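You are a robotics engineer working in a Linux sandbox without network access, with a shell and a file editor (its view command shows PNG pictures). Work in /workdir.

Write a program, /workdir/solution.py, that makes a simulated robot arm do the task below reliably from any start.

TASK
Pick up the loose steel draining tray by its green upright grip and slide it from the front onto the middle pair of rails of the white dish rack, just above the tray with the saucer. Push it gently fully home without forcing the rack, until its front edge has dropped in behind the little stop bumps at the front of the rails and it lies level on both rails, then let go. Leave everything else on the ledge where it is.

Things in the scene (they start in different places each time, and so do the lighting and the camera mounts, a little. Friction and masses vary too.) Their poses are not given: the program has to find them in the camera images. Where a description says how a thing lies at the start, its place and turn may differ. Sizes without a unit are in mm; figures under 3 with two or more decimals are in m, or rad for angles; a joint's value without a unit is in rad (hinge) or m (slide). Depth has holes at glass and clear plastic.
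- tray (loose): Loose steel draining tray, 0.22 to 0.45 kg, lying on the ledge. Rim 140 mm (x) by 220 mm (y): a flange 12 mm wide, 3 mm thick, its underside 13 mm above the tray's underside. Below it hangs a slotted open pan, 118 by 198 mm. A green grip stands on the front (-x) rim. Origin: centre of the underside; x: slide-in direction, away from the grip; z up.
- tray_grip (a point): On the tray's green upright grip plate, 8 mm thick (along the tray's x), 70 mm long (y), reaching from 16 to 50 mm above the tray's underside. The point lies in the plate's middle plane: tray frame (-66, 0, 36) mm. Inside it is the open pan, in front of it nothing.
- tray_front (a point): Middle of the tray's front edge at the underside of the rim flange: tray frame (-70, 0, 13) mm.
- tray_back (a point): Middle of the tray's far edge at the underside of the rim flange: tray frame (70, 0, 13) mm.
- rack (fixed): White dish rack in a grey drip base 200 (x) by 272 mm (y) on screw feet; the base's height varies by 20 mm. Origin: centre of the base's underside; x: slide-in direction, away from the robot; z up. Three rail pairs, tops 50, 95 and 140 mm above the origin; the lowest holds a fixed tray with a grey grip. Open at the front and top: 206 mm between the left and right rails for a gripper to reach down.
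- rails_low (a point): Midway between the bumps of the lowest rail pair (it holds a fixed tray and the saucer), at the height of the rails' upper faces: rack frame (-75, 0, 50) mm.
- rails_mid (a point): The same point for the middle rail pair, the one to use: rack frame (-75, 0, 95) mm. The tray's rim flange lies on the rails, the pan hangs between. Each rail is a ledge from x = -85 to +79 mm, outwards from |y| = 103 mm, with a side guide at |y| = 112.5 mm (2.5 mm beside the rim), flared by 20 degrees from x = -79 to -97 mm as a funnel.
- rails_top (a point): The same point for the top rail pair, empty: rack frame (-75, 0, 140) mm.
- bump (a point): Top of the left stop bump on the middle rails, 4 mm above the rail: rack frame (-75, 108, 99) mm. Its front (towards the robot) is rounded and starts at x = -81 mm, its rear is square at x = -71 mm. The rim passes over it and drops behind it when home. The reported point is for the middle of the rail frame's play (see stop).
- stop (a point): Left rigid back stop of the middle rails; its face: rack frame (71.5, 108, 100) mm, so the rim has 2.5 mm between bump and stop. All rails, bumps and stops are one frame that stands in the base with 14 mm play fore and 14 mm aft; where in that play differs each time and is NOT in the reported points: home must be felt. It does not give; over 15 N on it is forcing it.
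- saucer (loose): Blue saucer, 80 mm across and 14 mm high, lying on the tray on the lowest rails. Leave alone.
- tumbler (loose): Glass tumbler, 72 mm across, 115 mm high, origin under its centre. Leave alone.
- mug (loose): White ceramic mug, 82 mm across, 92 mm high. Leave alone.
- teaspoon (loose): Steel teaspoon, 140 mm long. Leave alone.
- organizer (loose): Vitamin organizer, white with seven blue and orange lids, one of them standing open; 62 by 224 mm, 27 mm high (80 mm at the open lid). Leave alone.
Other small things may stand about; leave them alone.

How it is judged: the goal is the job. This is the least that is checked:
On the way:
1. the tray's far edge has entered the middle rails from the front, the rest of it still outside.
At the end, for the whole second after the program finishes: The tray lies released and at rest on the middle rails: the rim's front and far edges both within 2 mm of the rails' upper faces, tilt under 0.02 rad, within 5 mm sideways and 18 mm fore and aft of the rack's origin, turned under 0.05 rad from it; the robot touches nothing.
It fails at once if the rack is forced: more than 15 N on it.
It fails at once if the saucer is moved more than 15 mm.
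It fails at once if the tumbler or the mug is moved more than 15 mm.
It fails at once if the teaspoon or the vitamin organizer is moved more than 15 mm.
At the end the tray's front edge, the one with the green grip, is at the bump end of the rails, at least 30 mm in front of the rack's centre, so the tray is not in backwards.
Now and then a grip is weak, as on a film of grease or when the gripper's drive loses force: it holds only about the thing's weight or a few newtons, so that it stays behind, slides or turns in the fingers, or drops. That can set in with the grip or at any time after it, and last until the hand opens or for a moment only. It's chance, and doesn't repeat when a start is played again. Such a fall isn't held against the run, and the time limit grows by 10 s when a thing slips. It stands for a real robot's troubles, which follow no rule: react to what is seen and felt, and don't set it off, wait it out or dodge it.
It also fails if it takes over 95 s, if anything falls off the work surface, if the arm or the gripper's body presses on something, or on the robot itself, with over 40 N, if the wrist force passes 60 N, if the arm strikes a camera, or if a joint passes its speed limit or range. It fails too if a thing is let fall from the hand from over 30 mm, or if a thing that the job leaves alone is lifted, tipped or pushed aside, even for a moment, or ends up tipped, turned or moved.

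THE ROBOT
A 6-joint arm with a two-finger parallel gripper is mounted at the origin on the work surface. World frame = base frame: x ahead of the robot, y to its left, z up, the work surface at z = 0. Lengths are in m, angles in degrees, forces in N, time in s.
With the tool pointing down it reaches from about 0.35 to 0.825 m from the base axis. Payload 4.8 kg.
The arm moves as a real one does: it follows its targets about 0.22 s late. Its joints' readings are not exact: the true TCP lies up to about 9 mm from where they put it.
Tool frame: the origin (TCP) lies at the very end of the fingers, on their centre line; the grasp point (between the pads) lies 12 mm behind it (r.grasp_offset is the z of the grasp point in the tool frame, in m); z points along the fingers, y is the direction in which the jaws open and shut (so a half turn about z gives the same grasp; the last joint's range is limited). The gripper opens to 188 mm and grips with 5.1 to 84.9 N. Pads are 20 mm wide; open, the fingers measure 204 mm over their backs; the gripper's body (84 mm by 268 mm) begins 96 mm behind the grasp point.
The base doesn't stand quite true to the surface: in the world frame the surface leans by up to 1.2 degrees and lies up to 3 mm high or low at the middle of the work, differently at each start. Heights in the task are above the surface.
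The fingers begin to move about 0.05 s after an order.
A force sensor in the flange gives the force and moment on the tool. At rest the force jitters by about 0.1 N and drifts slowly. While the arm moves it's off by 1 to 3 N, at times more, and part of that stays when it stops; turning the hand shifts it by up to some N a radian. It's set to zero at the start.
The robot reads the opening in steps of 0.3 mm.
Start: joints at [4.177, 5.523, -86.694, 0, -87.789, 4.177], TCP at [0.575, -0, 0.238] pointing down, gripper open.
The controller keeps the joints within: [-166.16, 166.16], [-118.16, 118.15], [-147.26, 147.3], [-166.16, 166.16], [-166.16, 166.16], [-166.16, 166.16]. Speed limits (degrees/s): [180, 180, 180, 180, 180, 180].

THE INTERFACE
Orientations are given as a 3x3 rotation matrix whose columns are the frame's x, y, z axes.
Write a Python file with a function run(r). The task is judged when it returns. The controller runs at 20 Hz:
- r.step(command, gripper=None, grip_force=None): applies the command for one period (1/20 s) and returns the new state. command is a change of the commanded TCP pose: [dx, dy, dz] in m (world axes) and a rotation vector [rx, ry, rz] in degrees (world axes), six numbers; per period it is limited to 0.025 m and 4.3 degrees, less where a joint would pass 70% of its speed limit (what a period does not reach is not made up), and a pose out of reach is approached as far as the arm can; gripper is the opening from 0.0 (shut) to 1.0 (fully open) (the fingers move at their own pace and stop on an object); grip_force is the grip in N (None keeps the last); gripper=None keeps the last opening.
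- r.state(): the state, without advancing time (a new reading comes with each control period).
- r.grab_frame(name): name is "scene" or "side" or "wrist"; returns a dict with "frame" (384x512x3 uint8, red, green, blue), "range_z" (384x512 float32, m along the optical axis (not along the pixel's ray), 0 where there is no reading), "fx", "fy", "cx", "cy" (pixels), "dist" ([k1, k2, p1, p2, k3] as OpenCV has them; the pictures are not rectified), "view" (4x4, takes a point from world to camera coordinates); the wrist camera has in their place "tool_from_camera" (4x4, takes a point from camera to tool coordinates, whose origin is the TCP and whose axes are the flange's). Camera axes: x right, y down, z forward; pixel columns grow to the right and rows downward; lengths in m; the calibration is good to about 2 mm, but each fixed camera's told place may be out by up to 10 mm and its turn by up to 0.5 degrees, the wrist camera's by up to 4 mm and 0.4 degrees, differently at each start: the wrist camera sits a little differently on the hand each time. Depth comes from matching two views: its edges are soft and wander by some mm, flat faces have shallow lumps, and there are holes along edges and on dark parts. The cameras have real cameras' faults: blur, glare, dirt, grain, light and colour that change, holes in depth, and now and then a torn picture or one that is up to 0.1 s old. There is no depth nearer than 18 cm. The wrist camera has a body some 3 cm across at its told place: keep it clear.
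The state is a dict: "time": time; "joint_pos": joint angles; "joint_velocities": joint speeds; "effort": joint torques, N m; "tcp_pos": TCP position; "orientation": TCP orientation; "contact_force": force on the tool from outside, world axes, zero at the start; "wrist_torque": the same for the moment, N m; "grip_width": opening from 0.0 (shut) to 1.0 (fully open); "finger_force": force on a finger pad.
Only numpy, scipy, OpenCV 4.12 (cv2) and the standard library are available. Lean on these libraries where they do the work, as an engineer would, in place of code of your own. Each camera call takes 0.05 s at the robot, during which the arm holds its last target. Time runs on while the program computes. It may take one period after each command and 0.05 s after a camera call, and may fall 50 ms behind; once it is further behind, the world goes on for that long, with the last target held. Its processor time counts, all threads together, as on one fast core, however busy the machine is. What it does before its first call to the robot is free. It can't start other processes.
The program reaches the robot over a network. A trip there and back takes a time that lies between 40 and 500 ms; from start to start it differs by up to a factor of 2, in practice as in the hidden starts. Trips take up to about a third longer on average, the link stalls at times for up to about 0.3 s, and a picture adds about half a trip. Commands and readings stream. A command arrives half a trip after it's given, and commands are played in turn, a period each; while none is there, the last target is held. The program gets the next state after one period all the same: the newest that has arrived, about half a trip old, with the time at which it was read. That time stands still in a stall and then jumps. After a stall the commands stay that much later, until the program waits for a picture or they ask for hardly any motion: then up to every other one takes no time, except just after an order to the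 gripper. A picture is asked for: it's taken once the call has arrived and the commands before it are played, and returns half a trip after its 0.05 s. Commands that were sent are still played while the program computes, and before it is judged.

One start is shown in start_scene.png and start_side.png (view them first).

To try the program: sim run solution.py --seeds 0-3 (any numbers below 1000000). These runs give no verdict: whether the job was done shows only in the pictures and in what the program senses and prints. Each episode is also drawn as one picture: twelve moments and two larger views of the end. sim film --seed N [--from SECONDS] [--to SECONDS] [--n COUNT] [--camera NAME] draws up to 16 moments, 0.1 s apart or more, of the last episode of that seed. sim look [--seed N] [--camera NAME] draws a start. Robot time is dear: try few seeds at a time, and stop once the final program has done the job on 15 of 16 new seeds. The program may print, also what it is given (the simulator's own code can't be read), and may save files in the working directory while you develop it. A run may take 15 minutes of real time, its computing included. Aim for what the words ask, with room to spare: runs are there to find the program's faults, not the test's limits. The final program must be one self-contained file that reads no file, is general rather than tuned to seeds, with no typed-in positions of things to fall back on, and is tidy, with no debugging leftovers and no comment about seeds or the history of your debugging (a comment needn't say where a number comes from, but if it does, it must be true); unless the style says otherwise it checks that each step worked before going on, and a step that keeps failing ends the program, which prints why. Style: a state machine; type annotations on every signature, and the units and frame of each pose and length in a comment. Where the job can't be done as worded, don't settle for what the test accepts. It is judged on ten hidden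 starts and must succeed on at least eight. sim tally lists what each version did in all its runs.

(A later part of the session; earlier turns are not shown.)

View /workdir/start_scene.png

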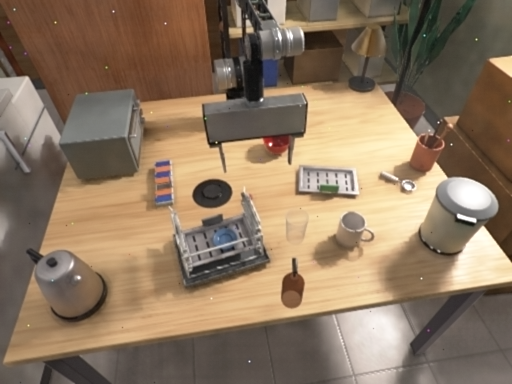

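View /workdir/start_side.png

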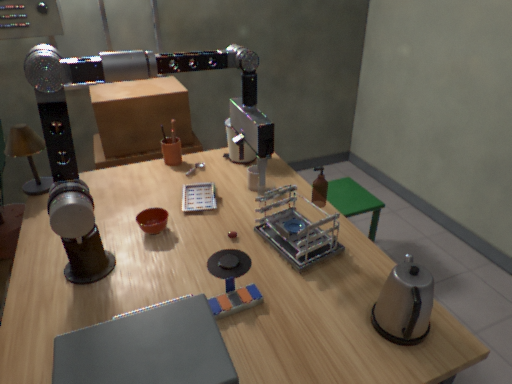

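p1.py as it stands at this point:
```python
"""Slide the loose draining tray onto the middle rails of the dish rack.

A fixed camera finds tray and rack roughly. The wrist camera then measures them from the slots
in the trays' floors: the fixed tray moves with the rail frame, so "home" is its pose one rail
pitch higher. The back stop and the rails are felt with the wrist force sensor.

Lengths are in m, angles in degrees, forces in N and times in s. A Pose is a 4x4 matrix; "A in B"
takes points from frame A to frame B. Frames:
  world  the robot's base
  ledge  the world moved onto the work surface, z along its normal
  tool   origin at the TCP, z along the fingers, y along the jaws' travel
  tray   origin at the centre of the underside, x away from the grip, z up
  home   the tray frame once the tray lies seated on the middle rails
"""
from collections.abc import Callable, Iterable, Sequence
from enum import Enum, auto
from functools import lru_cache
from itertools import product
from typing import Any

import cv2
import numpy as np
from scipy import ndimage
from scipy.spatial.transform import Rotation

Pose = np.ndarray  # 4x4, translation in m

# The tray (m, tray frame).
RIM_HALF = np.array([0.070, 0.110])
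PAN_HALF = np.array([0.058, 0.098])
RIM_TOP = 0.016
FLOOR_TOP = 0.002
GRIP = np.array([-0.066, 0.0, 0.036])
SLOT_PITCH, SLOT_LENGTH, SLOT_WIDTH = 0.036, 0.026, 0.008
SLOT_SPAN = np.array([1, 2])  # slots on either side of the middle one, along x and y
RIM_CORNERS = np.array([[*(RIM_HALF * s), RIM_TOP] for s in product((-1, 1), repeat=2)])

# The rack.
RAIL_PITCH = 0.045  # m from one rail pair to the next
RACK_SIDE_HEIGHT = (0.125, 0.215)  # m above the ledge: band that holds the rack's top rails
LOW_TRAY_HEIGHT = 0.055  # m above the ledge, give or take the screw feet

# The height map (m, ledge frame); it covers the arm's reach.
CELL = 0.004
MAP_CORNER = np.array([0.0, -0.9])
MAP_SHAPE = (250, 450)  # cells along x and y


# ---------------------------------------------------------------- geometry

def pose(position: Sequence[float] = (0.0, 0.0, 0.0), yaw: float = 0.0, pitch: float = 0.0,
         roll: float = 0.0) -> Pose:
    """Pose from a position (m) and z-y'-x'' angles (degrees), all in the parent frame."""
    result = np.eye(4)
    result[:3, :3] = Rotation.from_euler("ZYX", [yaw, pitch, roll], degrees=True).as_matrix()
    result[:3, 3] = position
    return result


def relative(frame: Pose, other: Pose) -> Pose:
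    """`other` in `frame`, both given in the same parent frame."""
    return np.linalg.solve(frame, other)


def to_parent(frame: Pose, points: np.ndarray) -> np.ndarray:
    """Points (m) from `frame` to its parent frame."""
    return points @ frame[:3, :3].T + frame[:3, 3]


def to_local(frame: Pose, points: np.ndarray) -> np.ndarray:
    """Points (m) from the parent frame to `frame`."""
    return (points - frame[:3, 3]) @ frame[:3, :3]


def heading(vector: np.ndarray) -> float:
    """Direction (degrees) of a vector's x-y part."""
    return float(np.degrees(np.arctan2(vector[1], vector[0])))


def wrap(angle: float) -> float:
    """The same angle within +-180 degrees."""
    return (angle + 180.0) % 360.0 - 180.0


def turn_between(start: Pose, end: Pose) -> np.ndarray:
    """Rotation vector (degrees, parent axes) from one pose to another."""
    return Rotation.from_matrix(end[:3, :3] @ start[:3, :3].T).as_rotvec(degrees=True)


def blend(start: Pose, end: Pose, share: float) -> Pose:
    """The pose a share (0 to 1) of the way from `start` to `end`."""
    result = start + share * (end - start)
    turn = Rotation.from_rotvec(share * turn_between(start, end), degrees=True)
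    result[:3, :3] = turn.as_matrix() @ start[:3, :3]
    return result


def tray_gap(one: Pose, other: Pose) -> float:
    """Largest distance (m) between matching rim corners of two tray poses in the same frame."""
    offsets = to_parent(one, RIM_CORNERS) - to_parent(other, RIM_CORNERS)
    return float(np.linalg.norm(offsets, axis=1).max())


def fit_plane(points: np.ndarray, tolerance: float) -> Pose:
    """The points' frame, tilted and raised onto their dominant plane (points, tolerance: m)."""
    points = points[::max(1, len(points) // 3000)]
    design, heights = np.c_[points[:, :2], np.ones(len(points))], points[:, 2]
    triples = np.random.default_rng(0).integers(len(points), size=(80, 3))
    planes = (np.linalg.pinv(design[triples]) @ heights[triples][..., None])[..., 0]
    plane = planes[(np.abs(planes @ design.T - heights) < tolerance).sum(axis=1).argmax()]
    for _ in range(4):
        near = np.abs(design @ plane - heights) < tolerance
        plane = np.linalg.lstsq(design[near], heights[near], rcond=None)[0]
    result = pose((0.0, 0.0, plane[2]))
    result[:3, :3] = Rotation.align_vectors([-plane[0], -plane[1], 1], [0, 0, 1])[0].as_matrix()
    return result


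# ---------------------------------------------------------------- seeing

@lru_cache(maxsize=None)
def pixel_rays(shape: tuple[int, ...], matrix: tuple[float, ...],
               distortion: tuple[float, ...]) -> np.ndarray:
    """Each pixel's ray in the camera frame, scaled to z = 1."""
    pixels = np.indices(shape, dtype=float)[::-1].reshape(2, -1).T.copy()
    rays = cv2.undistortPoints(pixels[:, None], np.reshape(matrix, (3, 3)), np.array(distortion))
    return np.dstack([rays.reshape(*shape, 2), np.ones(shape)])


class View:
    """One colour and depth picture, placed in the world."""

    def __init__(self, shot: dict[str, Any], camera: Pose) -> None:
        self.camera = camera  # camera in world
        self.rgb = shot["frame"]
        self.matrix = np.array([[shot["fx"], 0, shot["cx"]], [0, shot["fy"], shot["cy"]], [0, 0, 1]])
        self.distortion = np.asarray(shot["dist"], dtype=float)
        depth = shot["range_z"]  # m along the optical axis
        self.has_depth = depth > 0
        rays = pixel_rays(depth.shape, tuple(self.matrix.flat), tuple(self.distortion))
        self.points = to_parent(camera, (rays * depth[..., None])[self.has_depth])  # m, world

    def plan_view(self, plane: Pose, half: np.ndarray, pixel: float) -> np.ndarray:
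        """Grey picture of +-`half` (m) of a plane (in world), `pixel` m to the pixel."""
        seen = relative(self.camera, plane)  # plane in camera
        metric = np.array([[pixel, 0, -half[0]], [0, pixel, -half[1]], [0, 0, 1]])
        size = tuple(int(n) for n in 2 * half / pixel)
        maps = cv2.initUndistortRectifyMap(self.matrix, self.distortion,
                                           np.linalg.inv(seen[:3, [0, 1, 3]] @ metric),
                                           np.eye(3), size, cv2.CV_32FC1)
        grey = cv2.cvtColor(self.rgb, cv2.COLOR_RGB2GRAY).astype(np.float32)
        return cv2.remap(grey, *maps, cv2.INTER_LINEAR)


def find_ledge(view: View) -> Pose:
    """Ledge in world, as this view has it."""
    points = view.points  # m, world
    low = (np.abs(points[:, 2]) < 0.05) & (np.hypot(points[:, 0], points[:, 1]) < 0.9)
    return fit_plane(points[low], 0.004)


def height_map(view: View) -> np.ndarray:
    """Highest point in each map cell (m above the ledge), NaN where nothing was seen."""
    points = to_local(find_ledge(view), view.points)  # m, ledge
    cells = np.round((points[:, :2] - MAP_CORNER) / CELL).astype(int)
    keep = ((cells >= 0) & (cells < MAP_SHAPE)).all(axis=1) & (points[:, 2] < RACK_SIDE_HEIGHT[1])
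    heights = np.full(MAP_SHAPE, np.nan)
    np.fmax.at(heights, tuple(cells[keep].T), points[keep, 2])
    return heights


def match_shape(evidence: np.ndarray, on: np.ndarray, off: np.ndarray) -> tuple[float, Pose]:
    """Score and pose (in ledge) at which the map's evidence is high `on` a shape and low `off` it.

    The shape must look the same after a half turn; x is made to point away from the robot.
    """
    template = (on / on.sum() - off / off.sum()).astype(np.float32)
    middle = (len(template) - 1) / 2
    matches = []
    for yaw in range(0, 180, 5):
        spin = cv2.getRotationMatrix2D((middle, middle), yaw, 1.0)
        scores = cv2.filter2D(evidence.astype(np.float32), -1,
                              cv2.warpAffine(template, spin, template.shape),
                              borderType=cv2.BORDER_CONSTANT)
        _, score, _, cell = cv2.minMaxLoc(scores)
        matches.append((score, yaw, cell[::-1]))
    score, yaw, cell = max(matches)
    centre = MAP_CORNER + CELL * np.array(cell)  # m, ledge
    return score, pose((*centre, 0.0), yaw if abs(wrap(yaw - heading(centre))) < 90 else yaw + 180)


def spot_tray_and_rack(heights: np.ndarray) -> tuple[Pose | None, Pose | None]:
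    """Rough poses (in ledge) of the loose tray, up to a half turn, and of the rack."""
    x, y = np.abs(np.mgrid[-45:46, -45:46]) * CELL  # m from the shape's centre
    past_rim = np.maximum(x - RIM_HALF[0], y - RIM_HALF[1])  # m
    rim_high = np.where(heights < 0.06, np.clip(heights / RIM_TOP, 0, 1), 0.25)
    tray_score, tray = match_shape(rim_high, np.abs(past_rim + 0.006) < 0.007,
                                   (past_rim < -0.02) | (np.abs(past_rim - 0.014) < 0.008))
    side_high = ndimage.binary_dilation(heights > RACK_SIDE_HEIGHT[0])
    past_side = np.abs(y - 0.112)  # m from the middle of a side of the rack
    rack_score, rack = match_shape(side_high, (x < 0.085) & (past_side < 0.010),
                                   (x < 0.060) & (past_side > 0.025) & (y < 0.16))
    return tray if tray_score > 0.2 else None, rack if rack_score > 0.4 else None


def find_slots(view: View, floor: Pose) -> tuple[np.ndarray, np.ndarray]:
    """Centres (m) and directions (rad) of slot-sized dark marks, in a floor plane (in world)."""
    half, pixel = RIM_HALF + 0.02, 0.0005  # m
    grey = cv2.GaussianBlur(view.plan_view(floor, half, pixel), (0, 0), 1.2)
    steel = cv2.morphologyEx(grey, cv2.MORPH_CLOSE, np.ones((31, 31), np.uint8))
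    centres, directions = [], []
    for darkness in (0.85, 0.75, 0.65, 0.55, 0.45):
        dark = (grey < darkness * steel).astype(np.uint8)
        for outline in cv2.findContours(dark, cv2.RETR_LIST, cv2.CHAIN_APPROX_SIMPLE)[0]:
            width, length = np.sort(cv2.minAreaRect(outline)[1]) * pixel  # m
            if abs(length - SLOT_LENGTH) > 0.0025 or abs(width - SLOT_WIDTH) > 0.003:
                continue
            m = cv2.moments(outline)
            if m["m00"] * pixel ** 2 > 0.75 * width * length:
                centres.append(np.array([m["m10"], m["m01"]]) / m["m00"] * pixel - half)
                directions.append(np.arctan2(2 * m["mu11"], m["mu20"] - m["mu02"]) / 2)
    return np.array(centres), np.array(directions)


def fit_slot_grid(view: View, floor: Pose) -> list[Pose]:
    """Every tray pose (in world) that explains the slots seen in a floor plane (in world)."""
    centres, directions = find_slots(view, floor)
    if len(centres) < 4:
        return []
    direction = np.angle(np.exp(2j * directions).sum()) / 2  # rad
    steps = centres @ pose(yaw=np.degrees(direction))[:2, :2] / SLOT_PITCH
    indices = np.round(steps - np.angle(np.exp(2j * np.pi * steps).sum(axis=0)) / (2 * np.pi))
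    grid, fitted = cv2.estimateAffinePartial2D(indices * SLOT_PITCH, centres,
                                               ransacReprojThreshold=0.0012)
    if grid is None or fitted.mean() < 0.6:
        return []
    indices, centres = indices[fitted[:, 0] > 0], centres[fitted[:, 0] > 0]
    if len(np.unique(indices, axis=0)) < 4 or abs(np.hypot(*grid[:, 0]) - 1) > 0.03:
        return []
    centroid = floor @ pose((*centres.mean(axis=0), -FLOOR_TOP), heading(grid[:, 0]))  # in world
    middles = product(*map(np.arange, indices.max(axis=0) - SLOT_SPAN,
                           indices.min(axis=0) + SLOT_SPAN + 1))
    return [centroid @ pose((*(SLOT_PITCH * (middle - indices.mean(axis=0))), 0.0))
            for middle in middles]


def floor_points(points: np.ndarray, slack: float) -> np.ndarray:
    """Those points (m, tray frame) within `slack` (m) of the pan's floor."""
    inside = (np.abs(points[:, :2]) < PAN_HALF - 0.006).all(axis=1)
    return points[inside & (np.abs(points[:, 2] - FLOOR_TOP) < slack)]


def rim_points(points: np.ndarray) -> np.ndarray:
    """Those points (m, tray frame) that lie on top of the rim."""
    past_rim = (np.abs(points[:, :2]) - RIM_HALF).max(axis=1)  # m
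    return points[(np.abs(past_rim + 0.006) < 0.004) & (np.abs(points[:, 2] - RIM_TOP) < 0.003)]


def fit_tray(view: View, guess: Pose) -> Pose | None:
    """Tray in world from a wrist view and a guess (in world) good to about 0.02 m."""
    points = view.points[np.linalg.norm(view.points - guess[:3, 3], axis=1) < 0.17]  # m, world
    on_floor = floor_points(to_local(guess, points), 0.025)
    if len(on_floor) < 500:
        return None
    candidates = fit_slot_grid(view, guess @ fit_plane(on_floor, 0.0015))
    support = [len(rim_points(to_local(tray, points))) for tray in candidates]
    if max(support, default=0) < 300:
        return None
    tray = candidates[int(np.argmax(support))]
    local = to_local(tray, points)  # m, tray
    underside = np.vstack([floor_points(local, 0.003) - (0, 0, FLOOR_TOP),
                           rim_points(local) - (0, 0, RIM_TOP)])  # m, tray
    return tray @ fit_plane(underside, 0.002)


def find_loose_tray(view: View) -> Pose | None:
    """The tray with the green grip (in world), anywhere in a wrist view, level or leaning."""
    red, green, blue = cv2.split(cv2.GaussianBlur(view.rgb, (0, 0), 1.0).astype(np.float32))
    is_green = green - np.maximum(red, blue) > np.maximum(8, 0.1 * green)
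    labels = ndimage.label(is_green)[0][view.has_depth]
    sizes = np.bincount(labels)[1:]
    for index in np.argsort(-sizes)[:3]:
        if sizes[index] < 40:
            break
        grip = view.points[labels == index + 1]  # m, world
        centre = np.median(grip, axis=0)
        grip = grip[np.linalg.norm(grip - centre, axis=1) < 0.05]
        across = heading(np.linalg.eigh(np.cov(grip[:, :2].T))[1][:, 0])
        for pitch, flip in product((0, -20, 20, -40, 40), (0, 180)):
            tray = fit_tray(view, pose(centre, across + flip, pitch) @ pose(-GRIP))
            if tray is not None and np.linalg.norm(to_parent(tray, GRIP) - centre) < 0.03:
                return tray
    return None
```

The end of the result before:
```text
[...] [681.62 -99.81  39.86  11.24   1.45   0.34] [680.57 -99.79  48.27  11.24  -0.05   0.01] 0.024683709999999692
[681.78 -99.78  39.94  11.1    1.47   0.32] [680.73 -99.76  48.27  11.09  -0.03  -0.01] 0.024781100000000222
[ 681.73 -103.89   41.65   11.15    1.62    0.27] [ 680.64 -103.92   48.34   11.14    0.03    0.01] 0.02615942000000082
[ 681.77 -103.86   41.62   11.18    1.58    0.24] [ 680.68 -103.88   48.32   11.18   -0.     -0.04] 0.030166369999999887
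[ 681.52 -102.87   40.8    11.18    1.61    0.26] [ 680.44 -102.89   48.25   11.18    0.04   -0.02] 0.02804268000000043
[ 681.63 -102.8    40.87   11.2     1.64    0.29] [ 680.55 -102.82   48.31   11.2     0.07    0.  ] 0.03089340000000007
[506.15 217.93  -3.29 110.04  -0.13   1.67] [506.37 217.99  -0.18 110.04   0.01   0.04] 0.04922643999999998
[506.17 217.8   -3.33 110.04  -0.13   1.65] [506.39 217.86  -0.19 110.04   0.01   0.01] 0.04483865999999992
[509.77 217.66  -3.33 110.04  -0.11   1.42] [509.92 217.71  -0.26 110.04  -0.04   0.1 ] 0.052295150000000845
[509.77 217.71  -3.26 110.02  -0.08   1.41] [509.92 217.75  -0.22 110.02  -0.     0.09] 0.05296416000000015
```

```bash
cd /workdir; python3 - <<'E'
s=open('p1.py').read()
a=s.index('def spot_tray_and_rack'); b=s.index('def find_slots')
s=s[:a]+'''def spot_rack(heights: np.ndarray) -> Pose | None:
    """Rough pose (in ledge) of the rack: two tall parallel sides with nothing tall between."""
    x, y = TEMPLATE_GRID
    off_side = np.abs(y - RACK_SIDE_Y)  # m
    score, rack = match_shape(ndimage.binary_dilation(heights > RACK_SIDE_HEIGHT[0]),
                              (x < 0.085) & (off_side < 0.010),
                              (x < 0.060) & (off_side > 0.025) & (y < 0.16))
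    return rack if score > 0.5 else None


def spot_tray(heights: np.ndarray, rack: Pose) -> Pose | None:
    """Rough pose, up to a half turn, of a tray's rim clear of the rack (both in ledge)."""
    x, y = TEMPLATE_GRID
    past_rim = np.maximum(x - RIM_HALF[0], y - RIM_HALF[1])  # m
    rim_high = np.where(heights < OBSTACLE_HEIGHT, np.clip(heights / RIM_TOP, 0, 1), 0.25)
    rim_high[footprint(rack, RACK_HALF)] = 0.1
    score, tray = match_shape(rim_high, np.abs(past_rim + 0.006) < 0.007,
                              (past_rim < -0.02) | (np.abs(past_rim - 0.014) < 0.008))
    return tray if score > 0.2 else None


'''+s[b:]
s=s.replace('''def match_shape(''','''def footprint(frame: Pose, half: np.ndarray) -> np.ndarray:
    """Mask of the map cells within +-`half` (m) along the x and y of a frame (in ledge)."""
    centres = MAP_CORNER + CELL * np.moveaxis(np.indices(MAP_SHAPE), 0, -1)  # m, ledge
    return (np.abs((centres - frame[:2, 3]) @ frame[:2, :2]) < half).all(axis=-1)


def match_shape(''',1)
s=s.replace('''LOW_TRAY_HEIGHT = 0.055''','''RACK_SIDE_Y = 0.112  # m from the rack's middle to either side
RACK_HALF = np.array([0.125, 0.148])  # m, rack frame: covers the base wherever the rails stand
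LOW_TRAY_HEIGHT = 0.055''')
s=s.replace('''MAP_SHAPE = (250, 450)  # cells along x and y
''','''MAP_SHAPE = (250, 450)  # cells along x and y
TEMPLATE_GRID = np.abs(np.mgrid[-45:46, -45:46]) * CELL  # |x| and |y| from a template's centre
OBSTACLE_HEIGHT = 0.06  # the carried tray passes over lower things and round taller ones

# The robot.
PERIOD = 0.05  # s
JAW_SPAN = 0.188  # m
JAW_GAP = 0.036  # m between the pads when they are off the grip
GRIP_FORCE = 70.0  # N
WRIST_RANGE = 158.0  # degrees of the last joint that are used
REACH = (0.37, 0.80)  # m from the base axis

# The job.
GRASP_TCP = (GRIP[0], 0.0, 0.023)  # m, tray frame: the fingertips stay above the rim
TRAVEL_HEIGHT = 0.24  # m, world z of the empty TCP between places
SURVEY_HEIGHT = 0.29  # m, world z of the TCP from which the whole tray is in view
HOVER = 0.0075  # m, home z while sliding: the pan must clear the lower tray's grip at 0.005
STAGING_X = -0.205  # m, home x of the tray at the end of the carry
ENTRY_X = -0.175  # m, home x of the tray with its far edge just short of the funnel
''')
open('p1.py','w').write(s)
E
cat > p2.py <<'E'


# ---------------------------------------------------------------- moving

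def hand_down(position: Sequence[float], yaw: float) -> Pose:
    """Tool pose pointing down the parent frame's z (position in m, yaw in degrees)."""
    return pose(position, yaw, roll=180.0)


def wrist_angle(tool: Pose) -> float:
    """The hand's yaw from the arm's plane (degrees), which the last joint has to provide."""
    return wrap(heading(tool[:3, 0]) - heading(tool[:3, 3]))


def hand_turn(start: Pose, end: Pose) -> float:
    """Yaw (degrees) between two tool poses (in world), the way round that the last joint can go."""
    return wrist_angle(end) + heading(end[:3, 3]) - wrist_angle(start) - heading(start[:3, 3])


def at_height(frame: Pose, height: float) -> Pose:
    """A pose moved straight up or down to a z (m) of its parent frame."""
    return pose((0.0, 0.0, height - frame[2, 3])) @ frame


def timed_path(waypoints: Sequence[Pose], speed: float, turn_rate: float) -> np.ndarray:
    """One pose a period through the waypoints (m/s, degrees/s), with ramps and rounded corners."""
    poses = [waypoints[0]] * 3
    for start, end in zip(waypoints, waypoints[1:]):
        duration = max(np.linalg.norm(end[:3, 3] - start[:3, 3]) / speed,
                       np.linalg.norm(turn_between(start, end)) / turn_rate)
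        count = int(duration / PERIOD) + 1
        poses += [blend(start, end, (i + 1) / count) for i in range(count)]
    path = ndimage.uniform_filter1d(np.array(poses + poses[-1:] * 3), 7, axis=0, mode="nearest")
    path[:, :3, :3] = Rotation.from_matrix(path[:, :3, :3]).as_matrix()
    return path


def obstacle_distances(heights: np.ndarray, tray: Pose) -> np.ndarray:
    """Each map cell's distance (m) from tall or unseen (glass) things other than the tray (in ledge)."""
    labels = ndimage.label(heights > OBSTACLE_HEIGHT, np.ones((3, 3)))[0]
    tall = (labels > 0) & (np.bincount(labels.flat)[labels] > 12)
    unseen = ndimage.binary_opening(np.isnan(heights), np.ones((9, 9)))
    return ndimage.distance_transform_edt(~(tall | unseen) | footprint(tray, RIM_HALF)) * CELL


def plan_carry(heights: np.ndarray, start: Pose, end: Pose, turn: float) -> list[Pose]:
    """Level tray poses from above `start` to `end` (all in ledge), turning by `turn` degrees.

    The tray goes round tall things at the height of `end`, and over them only if hemmed in.
    """
    distances = obstacle_distances(heights, start)  # m
    share = np.linspace(0.0, 1.0, 17)
    # Places on the ledge are complex numbers x + iy (m), so that a product turns them.
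    body = np.add.outer(np.linspace(-1, 1, 7) * RIM_HALF[0], np.linspace(-1j, 1j, 11) * RIM_HALF[1])
    first, last = complex(*start[:2, 3]), complex(*end[:2, 3])
    offsets = np.linspace(-0.3, 0.3, 11)
    plans = []
    for dx, dy, window in product(offsets, offsets, ((0, 1), (0, 0.6), (0.25, 0.75), (0.4, 1))):
        centres = first + share * (last - first) + 2 * share * (1 - share) * complex(dx, dy)
        yaws = heading(start[:3, 0]) + np.interp(share, window, (0.0, turn))
        spins = np.exp(1j * np.radians(yaws))
        cells = (centres[:, None] + np.outer(spins, body) - complex(*MAP_CORNER)) / CELL
        gaps = ndimage.map_coordinates(distances, [cells.real, cells.imag], order=1).min(axis=1)
        radii = np.abs(centres + GRIP[0] * spins)
        effort = np.hypot(np.abs(np.diff(centres)), np.diff(yaws) / 300).sum()
        crowding = np.square(np.clip(1 - gaps / 0.06, 0, None)).sum()
        overreach = np.abs(radii - np.clip(radii, *REACH)).sum()
        plans.append((effort + crowding + 30 * overreach, centres, yaws, gaps))
    _, centres, yaws, gaps = min(plans, key=itemgetter(0))
    hemmed_in = gaps.min() < min(0.015, gaps[0] - CELL, gaps[-1] - CELL)
    height = RACK_SIDE_HEIGHT[1] if hemmed_in else end[2, 3]
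    return [pose((c.real, c.imag, height), yaw) for c, yaw in zip(centres, yaws)] + [end]


class Arm:
    """The robot, with a record of its commanded pose."""

    def __init__(self, robot: Any) -> None:
        self.robot = robot
        self.state = robot.state()
        self.target = self.tool  # commanded tool in world
        self.recent: deque[dict[str, Any]] = deque([self.state], maxlen=6)  # distinct readings

    @property
    def tool(self) -> Pose:
        """Measured tool in world."""
        tool = pose(self.state["tcp_pos"])
        tool[:3, :3] = self.state["orientation"]
        return tool

    @property
    def jaw_gap(self) -> float:
        """Measured opening (m)."""
        return self.state["grip_width"] * JAW_SPAN

    def readings(self, name: str) -> np.ndarray:
        """The last few values of one entry of the state, oldest first."""
        return np.array([state[name] for state in self.recent])

    def force(self, count: int) -> np.ndarray:
        """Force on the tool (N, world axes), averaged over the last readings."""
        return self.readings("contact_force")[-count:].mean(axis=0)

    def step(self, target: Pose, **gripper: float) -> None:
        """Command a tool pose (in world) for one period."""
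        change = np.r_[target[:3, 3] - self.target[:3, 3], turn_between(self.target, target)]
        self.state = self.robot.step(change, **gripper)
        self.target = target
        if self.state["time"] > self.recent[-1]["time"]:
            self.recent.append(self.state)

    def follow(self, waypoints: Sequence[Pose], speed: float, turn_rate: float = 75.0,
               until: Callable[[], bool] | None = None) -> bool:
        """Move through tool poses (in world) at m/s and degrees/s; True if `until` cut it short."""
        for target in timed_path([self.target, *waypoints], speed, turn_rate):
            self.step(target)
            if until is not None and until():
                return True
        return False

    def settle(self) -> bool:
        """Wait for the arm to come to rest; True if that is at its target."""
        for tick in range(50):
            self.step(self.target)
            still = np.ptp(self.readings("joint_pos")[-4:], axis=0).max() < 0.03
            there = (np.linalg.norm(self.tool[:3, 3] - self.target[:3, 3]) < 0.0015
                     and np.linalg.norm(turn_between(self.tool, self.target)) < 0.4)
            if still and (there or tick > 24):
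                return there
        return False

    def go(self, waypoints: Sequence[Pose], speed: float) -> None:
        """Move through free tool poses (in world, m/s) and make up for any motion that was lost."""
        self.follow(waypoints, speed)
        if not self.settle():
            self.target = self.tool
            self.follow(waypoints[-1:], speed)
            if not self.settle():
                raise StepFailed("the arm does not get to its target")

    def travel(self, goal: Pose) -> None:
        """Take the empty hand up, across and down to a tool pose (in world)."""
        start = at_height(self.target, max(self.target[2, 3], TRAVEL_HEIGHT))
        end = at_height(goal, max(goal[2, 3], TRAVEL_HEIGHT))
        halfway = hand_down((start[:3, 3] + end[:3, 3]) / 2,
                            heading(start[:3, 0]) + hand_turn(start, end) / 2)
        self.go([start, halfway, end, goal], 0.3)

    def set_jaws(self, gap: float) -> None:
        """Move the jaws to an opening (m), or onto what is between them, and wait for that."""
        self.step(self.target, gripper=gap / JAW_SPAN, grip_force=GRIP_FORCE)
        for _ in range(36):
            self.step(self.target)
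            squeezing = gap == 0 and self.readings("finger_force")[-3:].min() > GRIP_FORCE / 2
            if squeezing or abs(self.jaw_gap - gap) < 0.002:
                return

    def look(self, camera: str = "wrist") -> View:
        """Take a picture; the arm should be at rest for the wrist camera."""
        shot = self.robot.grab_frame(camera)
        self.state = self.robot.state()
        if camera == "wrist":
            return View(shot, self.tool @ shot["tool_from_camera"])
        return View(shot, np.linalg.inv(shot["view"]))
E
sed -i 's/^from collections.abc import Callable, Iterable, Sequence/from collections import Counter, deque\nfrom collections.abc import Callable, Sequence/; s/^from itertools import product/from itertools import product\nfrom operator import itemgetter/' p1.py
cat > exp1.py <<'E'

class StepFailed(Exception): pass
def run(r):
    cv2.setNumThreads(1)
    arm=Arm(r); T=lambda n: print('%.1f'%arm.state['time'],n)
    arm.step(arm.target,gripper=JAW_GAP/JAW_SPAN)
    H=height_map(arm.look('scene')); rack=spot_rack(H); tray=spot_tray(H,rack)
    arm.travel(hand_down((tray[0,3]-0.06,tray[1,3],SURVEY_HEIGHT),0)); T('survey')
    v=arm.look(); L=find_ledge(v); tray=find_loose_tray(v); h=height_map(v); H=np.where(np.isnan(h),H,h)
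    home=L@rack@pose((0,0,LOW_TRAY_HEIGHT+RAIL_PITCH))
    G=min([hand_down(GRASP_TCP,y) for y in (90,-90) if abs(wrist_angle(tray@hand_down(GRASP_TCP,y)))<WRIST_RANGE],key=lambda g:round(abs(hand_turn(tray@g,home@g))/10))
    arm.travel(home@pose((-0.07,0,0.04))@G); T('rack')
    for k in range(3): home=fit_tray(arm.look(),home@pose((0,0,-RAIL_PITCH)))@pose((0,0,RAIL_PITCH)); print(sh(home))
    arm.travel(tray@pose((0,0,0.06))@G); T('pre'); tray=fit_tray(arm.look(),tray)
    arm.go([tray@G],0.1); arm.set_jaws(0); T('closed'); arm.settle(); print(arm.jaw_gap,arm.force(4))
    print(sh(relative(arm.tool@np.linalg.inv(G),fit_tray(arm.look(),tray))))
    path=plan_carry(H,relative(L,tray),relative(L,home@pose((STAGING_X,0,HOVER))),hand_turn(tray@G,home@G))
    arm.go([L@path[0]@G],0.1); T('lifted'); print(arm.jaw_gap,arm.force(4))
    G0=G
    def inhand():
        t=fit_tray(arm.look(),arm.tool@np.linalg.inv(G0)); print('  inhand',sh(relative(arm.tool@np.linalg.inv(G0),t)),'home',sh(relative(home,t))); return relative(t,arm.tool)
    G=inhand()
    arm.go([L@p@G for p in path]+[home@pose((ENTRY_X,0,HOVER))@G],0.2); T('entry')
    G=inhand(); arm.go([home@pose((ENTRY_X,0,HOVER))@G],0.03); G=inhand()
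    f0=arm.force(6); F=lambda:(arm.force(3)-f0)@home[:3,:3]
    for x in (-0.12,-0.006):
        if arm.follow([home@pose((x,0,HOVER))@G],0.03,until=lambda:np.linalg.norm(F())>5): T('hit'); return
        arm.settle(); T('in'); G=inhand()
    f0=arm.force(6)
    print(arm.follow([home@pose((0.007,0,HOVER))@G],0.002,until=lambda:F()[0]<-3.5)); T('stop')
    x=relative(home,arm.tool@np.linalg.inv(G))[0,3]; print(x)
    arm.step(home@pose((x-0.0015,0,HOVER))@G)
    for i in range(25): arm.step(arm.target)
    inhand(); f0=arm.force(6)
    print(arm.follow([home@pose((x-0.0015,0,-0.003))@G],0.003,until=lambda:F()[2]>3)); T('down')
    z=relative(home,arm.tool@np.linalg.inv(G))[2,3]; print(z)
    arm.step(home@pose((x-0.0015,0,z))@G)
    for i in range(25): arm.step(arm.target)
    inhand(); arm.set_jaws(JAW_GAP); inhand()
    arm.go([home@pose((0,0,0.08))@G],0.1); print(sh(relative(home,fit_tray(arm.look(),home)))); T('end')
E
cat > rec.py <<'E'

import pickle as _pk, traceback as _tb, time as _tm
np.set_printoptions(precision=2,suppress=True,linewidth=170)
def sh(T): return None if T is None else np.round(np.r_[T[:3,3]*1e3,Rotation.from_matrix(T[:3,:3]).as_euler('ZYX',degrees=True)],2)
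class _Rec:
    def __init__(s,r): s.r=r; s.steps=[]; s.frames=[]; s.grasp_offset=r.grasp_offset; s.hook=None; s.notes=[]
    def state(s): return s.r.state()
    def step(s,c,**k):
        if s.hook: k=s.hook(k)
        st=s.r.step(c,**k); s.steps.append((np.array(c),k,st)); return st
    def grab_frame(s,n):
        f=s.r.grab_frame(n); s.frames.append(dict(f,state=s.r.state(),name=n)); return f
_run=run
def run(r):
    R=_Rec(r)
    try: _run(R)
    except Exception: print(_tb.format_exc())
    finally:
        name='data/run_%06d_%d.pkl'%(abs(R.frames[0]['view'][0,3])*1e9%1e6,len(R.steps))
        _pk.dump((R.steps,R.frames,R.notes),open(name,'wb')); print(name)
E
cat p1.py p2.py exp1.py rec.py > dev.py; sim run dev.py --seeds 2
```

```text
seed 2: ran (51.7 s, 0.72 s of it while the program computed)
  peaks (forces smoothed over 0.04 s; joint_speed as a share of its limit): {'wrist_N': 7.48, 'joint_speed': 0.5}
  printed:
    4.6 survey
    8.7 rack
    [ 678.09 -196.65   99.5    -8.73    0.38    0.93]
    [ 677.88 -196.58   99.46   -8.93    0.42    0.93]
    [ 678.15 -196.72   99.52   -8.73    0.44    0.92]
    13.4 pre
    16.2 closed
    0.00777438350340136 [-0.72  1.94 -1.12]
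    [ 1.22 -0.12 -0.05  0.04 -0.05  0.  ]
    19.3 lifted
    0.00777438350340136 [-0.73  2.01 -5.34]
      inhand [ 1.08 -0.17 -0.31  0.04  0.14 -0.  ] home [-172.7   391.85    4.45    9.73    0.15   -0.41]
    23.8 entry
      inhand [ 0.94  0.04 -0.24 -0.11  0.19 -0.03] home [-175.25   -0.32    7.6    -0.19    0.05   -0.03]
      inhand [ 0.95  0.03 -0.24 -0.11  0.2  -0.01] home [-174.88   -0.      7.61    0.01    0.      0.03]
    29.1 in
      inhand [ 0.99  0.02 -0.27 -0.19  0.19 -0.01] home [-119.98    0.22    7.43   -0.07   -0.01    0.02]
    34.7 in
      inhand [ 1.03 -0.01 -0.36  0.03  0.21 -0.03] home [-6.01 -0.04  7.41  0.23  0.02 -0.02]
    True
    40.0 stop
    0.001203345961641691
      inhand [ 1.04 -0.03 -0.37 -0.17  0.2  -0.01] home [ 0.09  0.25  7.59 -0.17 -0.06  0.02]
    True
    45.1 down
    -0.00023258821679505694
      inhand [ 0.9   0.01 -0.29 -0.06  0.14 -0.  ] home [-0.02  0.05 -0.16 -0.07 -0.15  0.01]
      inhand [ 1.45 -0.11  0.79 -0.05  0.13 -0.02] home [-0.27  0.03 -0.03 -0.07 -0.02  0.01]
    [ 0.26  0.28  0.11  0.01 -0.01  0.04]
    50.2 end
    data/run_493518_860.pkl
seed 2 drawn, picture: /workdir/pics/film_13_2.png
1 run
```

```bash
cd /workdir; cat > plot.py <<'E'
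import sys,pickle,numpy as np,cv2
steps,frames,notes=pickle.load(open(sys.argv[1],'rb'))
t=np.array([s['time'] for _,_,s in steps]); g=lambda k:np.array([s[k] for _,_,s in steps])
t0,t1=(float(sys.argv[2]),float(sys.argv[3])) if len(sys.argv)>2 else (0,t[-1]); m=(t>=t0)&(t<=t1)
cmd=np.cumsum([c[:3] for c,_,_ in steps],0); P=g('tcp_pos'); cmd+=P[-1]-cmd[-1]; ref=P[m][-1]
rows=[('pos',np.c_[P-ref,cmd-ref]*1e3),('F',g('contact_force')),('M',g('wrist_torque')),('gap',np.clip(g('grip_width')*188,0,15)[:,None]),('ff',g('finger_force')[:,None])]
Wd=1500;out=[]
for n,Y in rows:
    Ht=260 if Y.shape[1]>1 else 120
    im=np.full((Ht,Wd,3),255,np.uint8);Y=Y[m];lo,hi=Y.min()-1e-3,Y.max()+1e-3
    X=lambda a:50+(a-t0)/(t1-t0)*(Wd-60); V=lambda y:Ht-15-(y-lo)/(hi-lo)*(Ht-25)
    for y in np.linspace(lo,hi,7 if Ht>200 else 3): cv2.line(im,(50,int(V(y))),(Wd,int(V(y))),(225,)*3); cv2.putText(im,'%.2f'%y,(0,int(V(y))+4),0,.4,(0,0,0))
    for a in np.arange(np.ceil(t0),t1,1 if t1-t0<35 else 2): cv2.line(im,(int(X(a)),0),(int(X(a)),Ht),(225,)*3); cv2.putText(im,'%d'%a,(int(X(a)),Ht-2),0,.4,(0,0,0))
    for k in range(Y.shape[1]): cv2.polylines(im,[np.c_[X(t[m]),V(Y[:,k])].astype(np.int32)],0,[(0,0,220),(0,150,0),(220,0,0),(170,170,255),(150,220,150),(255,180,180)][k],1,16)
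    cv2.putText(im,n,(60,20),0,.6,(0,0,0));out.append(im)
cv2.imwrite(sys.argv[4] if len(sys.argv)>4 else 'm.png',np.vstack(out))
E
python3 plot.py data/run_493518_860.pkl 13 35 m.png; python3 plot.py data/run_493518_860.pkl 34 48 m2.png
```

View /workdir/m.png

View /workdir/m2.png

View /workdir/pics/film_13_2.png

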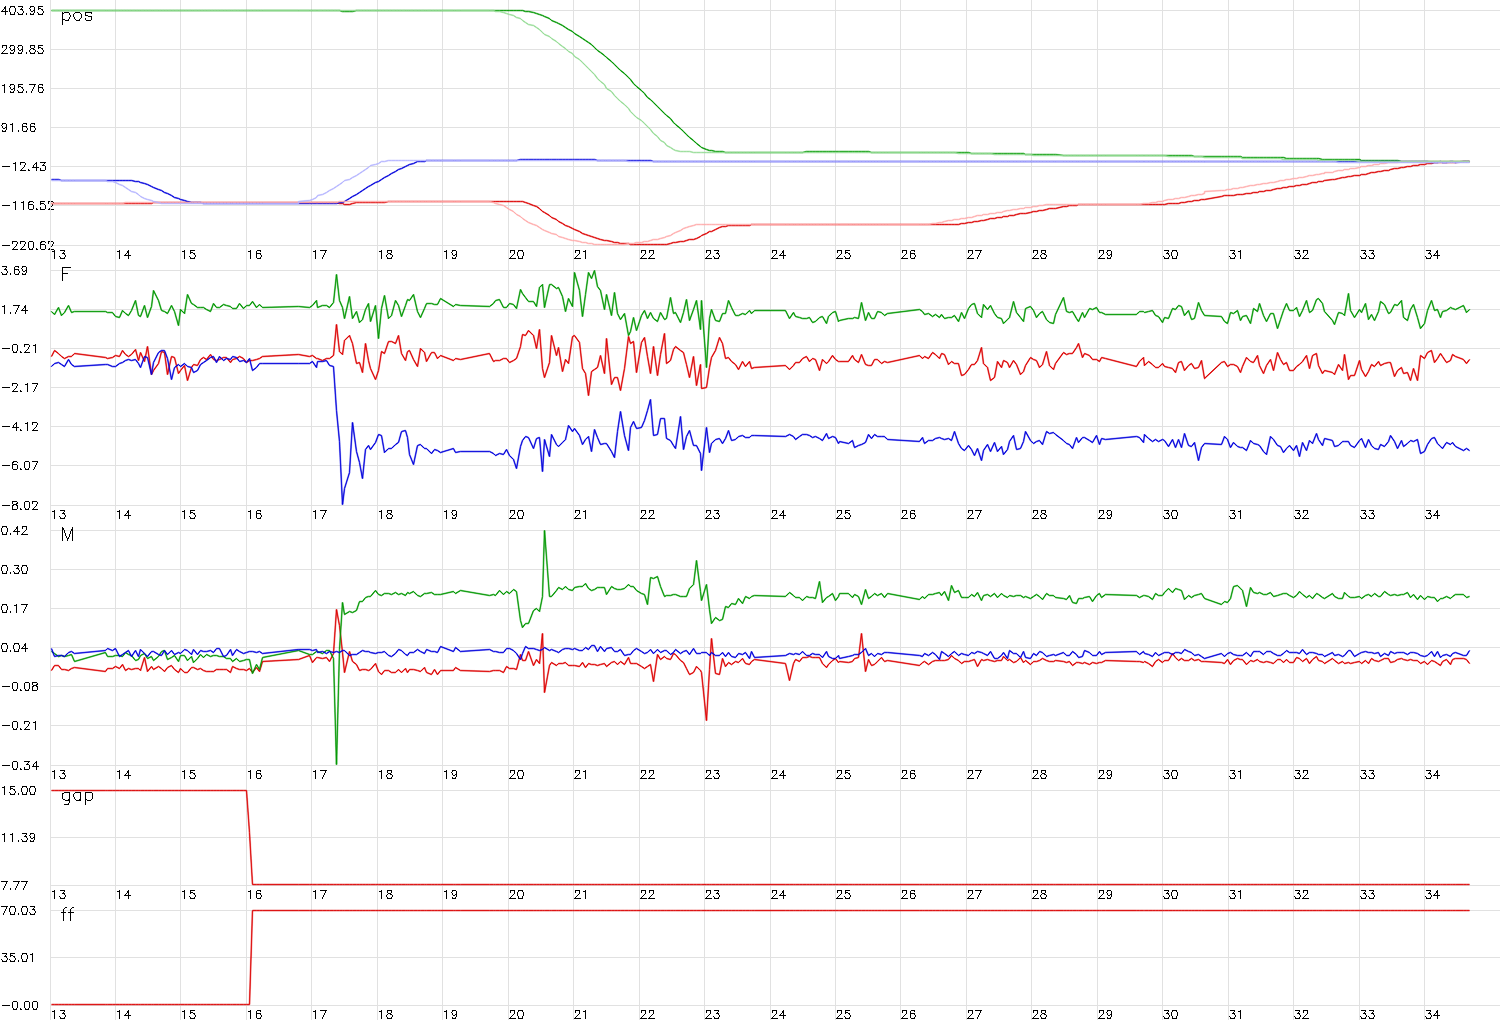

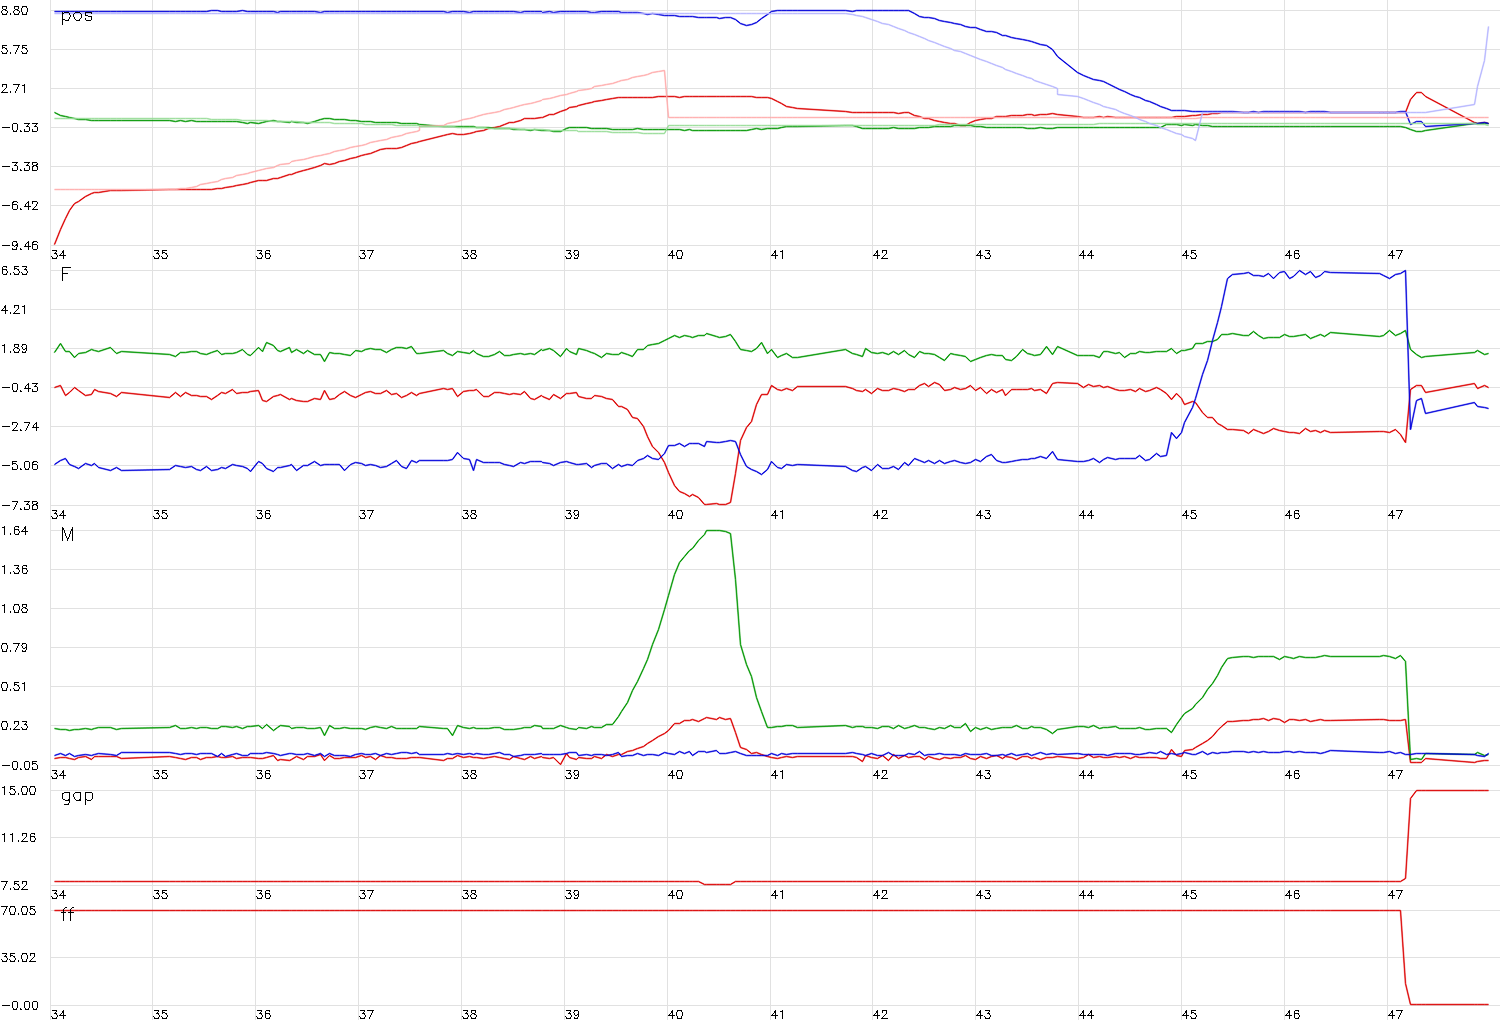

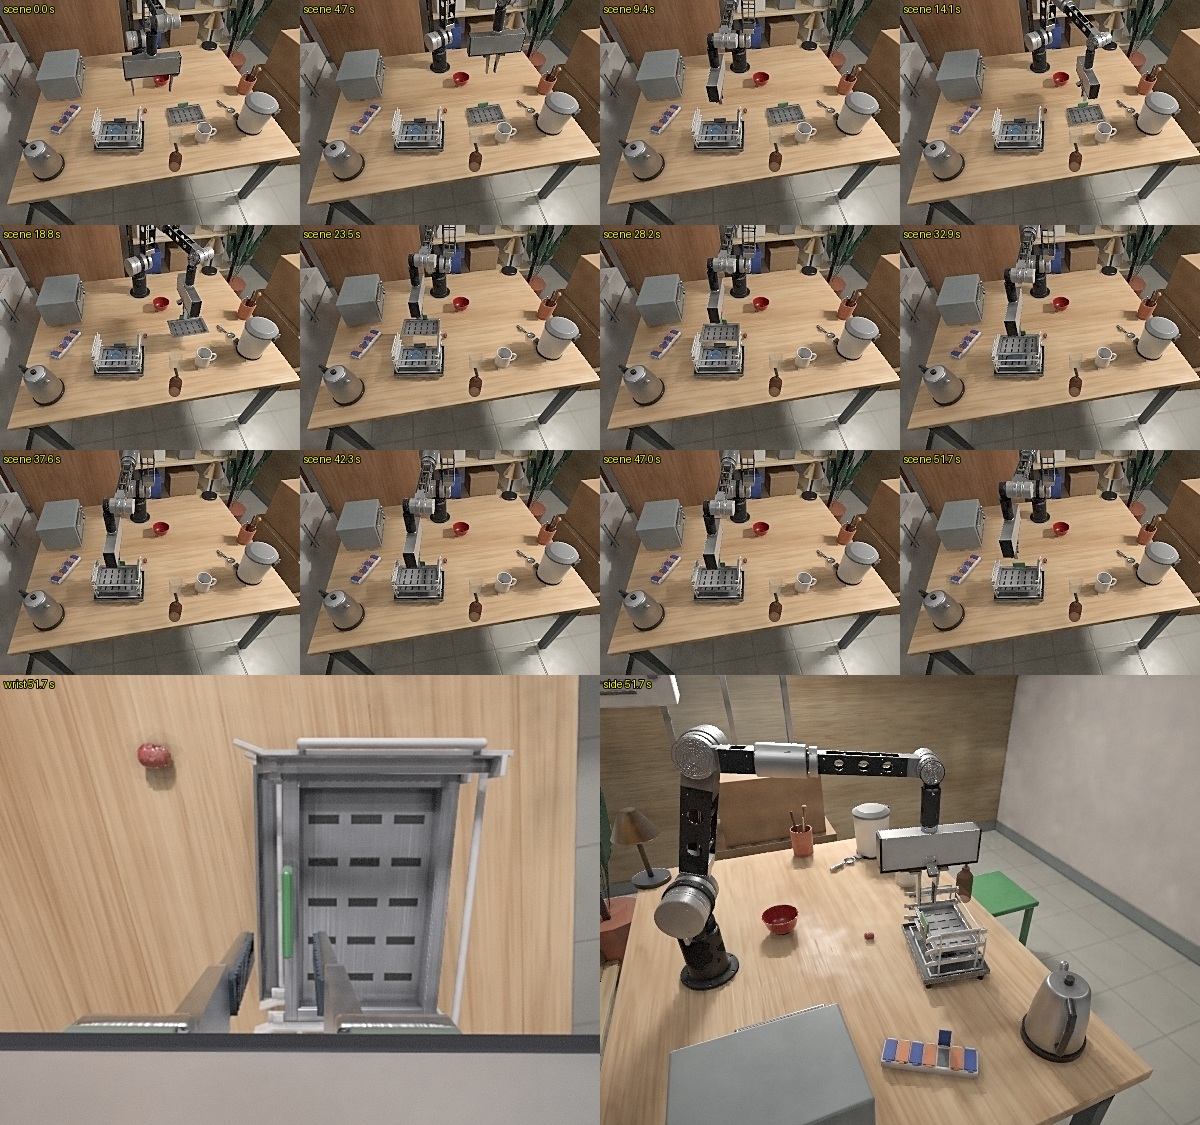

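```bash
cd /workdir; for s in $(seq 20 79); do sim look --seed $s; done | awk '{print $2}' > looks.txt; python3 -c "
import cv2,numpy as np
ims=[]
for i,p in enumerate(open('looks.txt').read().split()):
    a=cv2.imread(p)[135:295,140:420].copy(); cv2.putText(a,str(20+i),(2,14),0,.5,(0,0,255),2); ims.append(a)
cv2.imwrite('m.png',np.vstack([np.hstack(ims[i:i+6]) for i in range(0,60,6)]))
"
```

View /workdir/m.png

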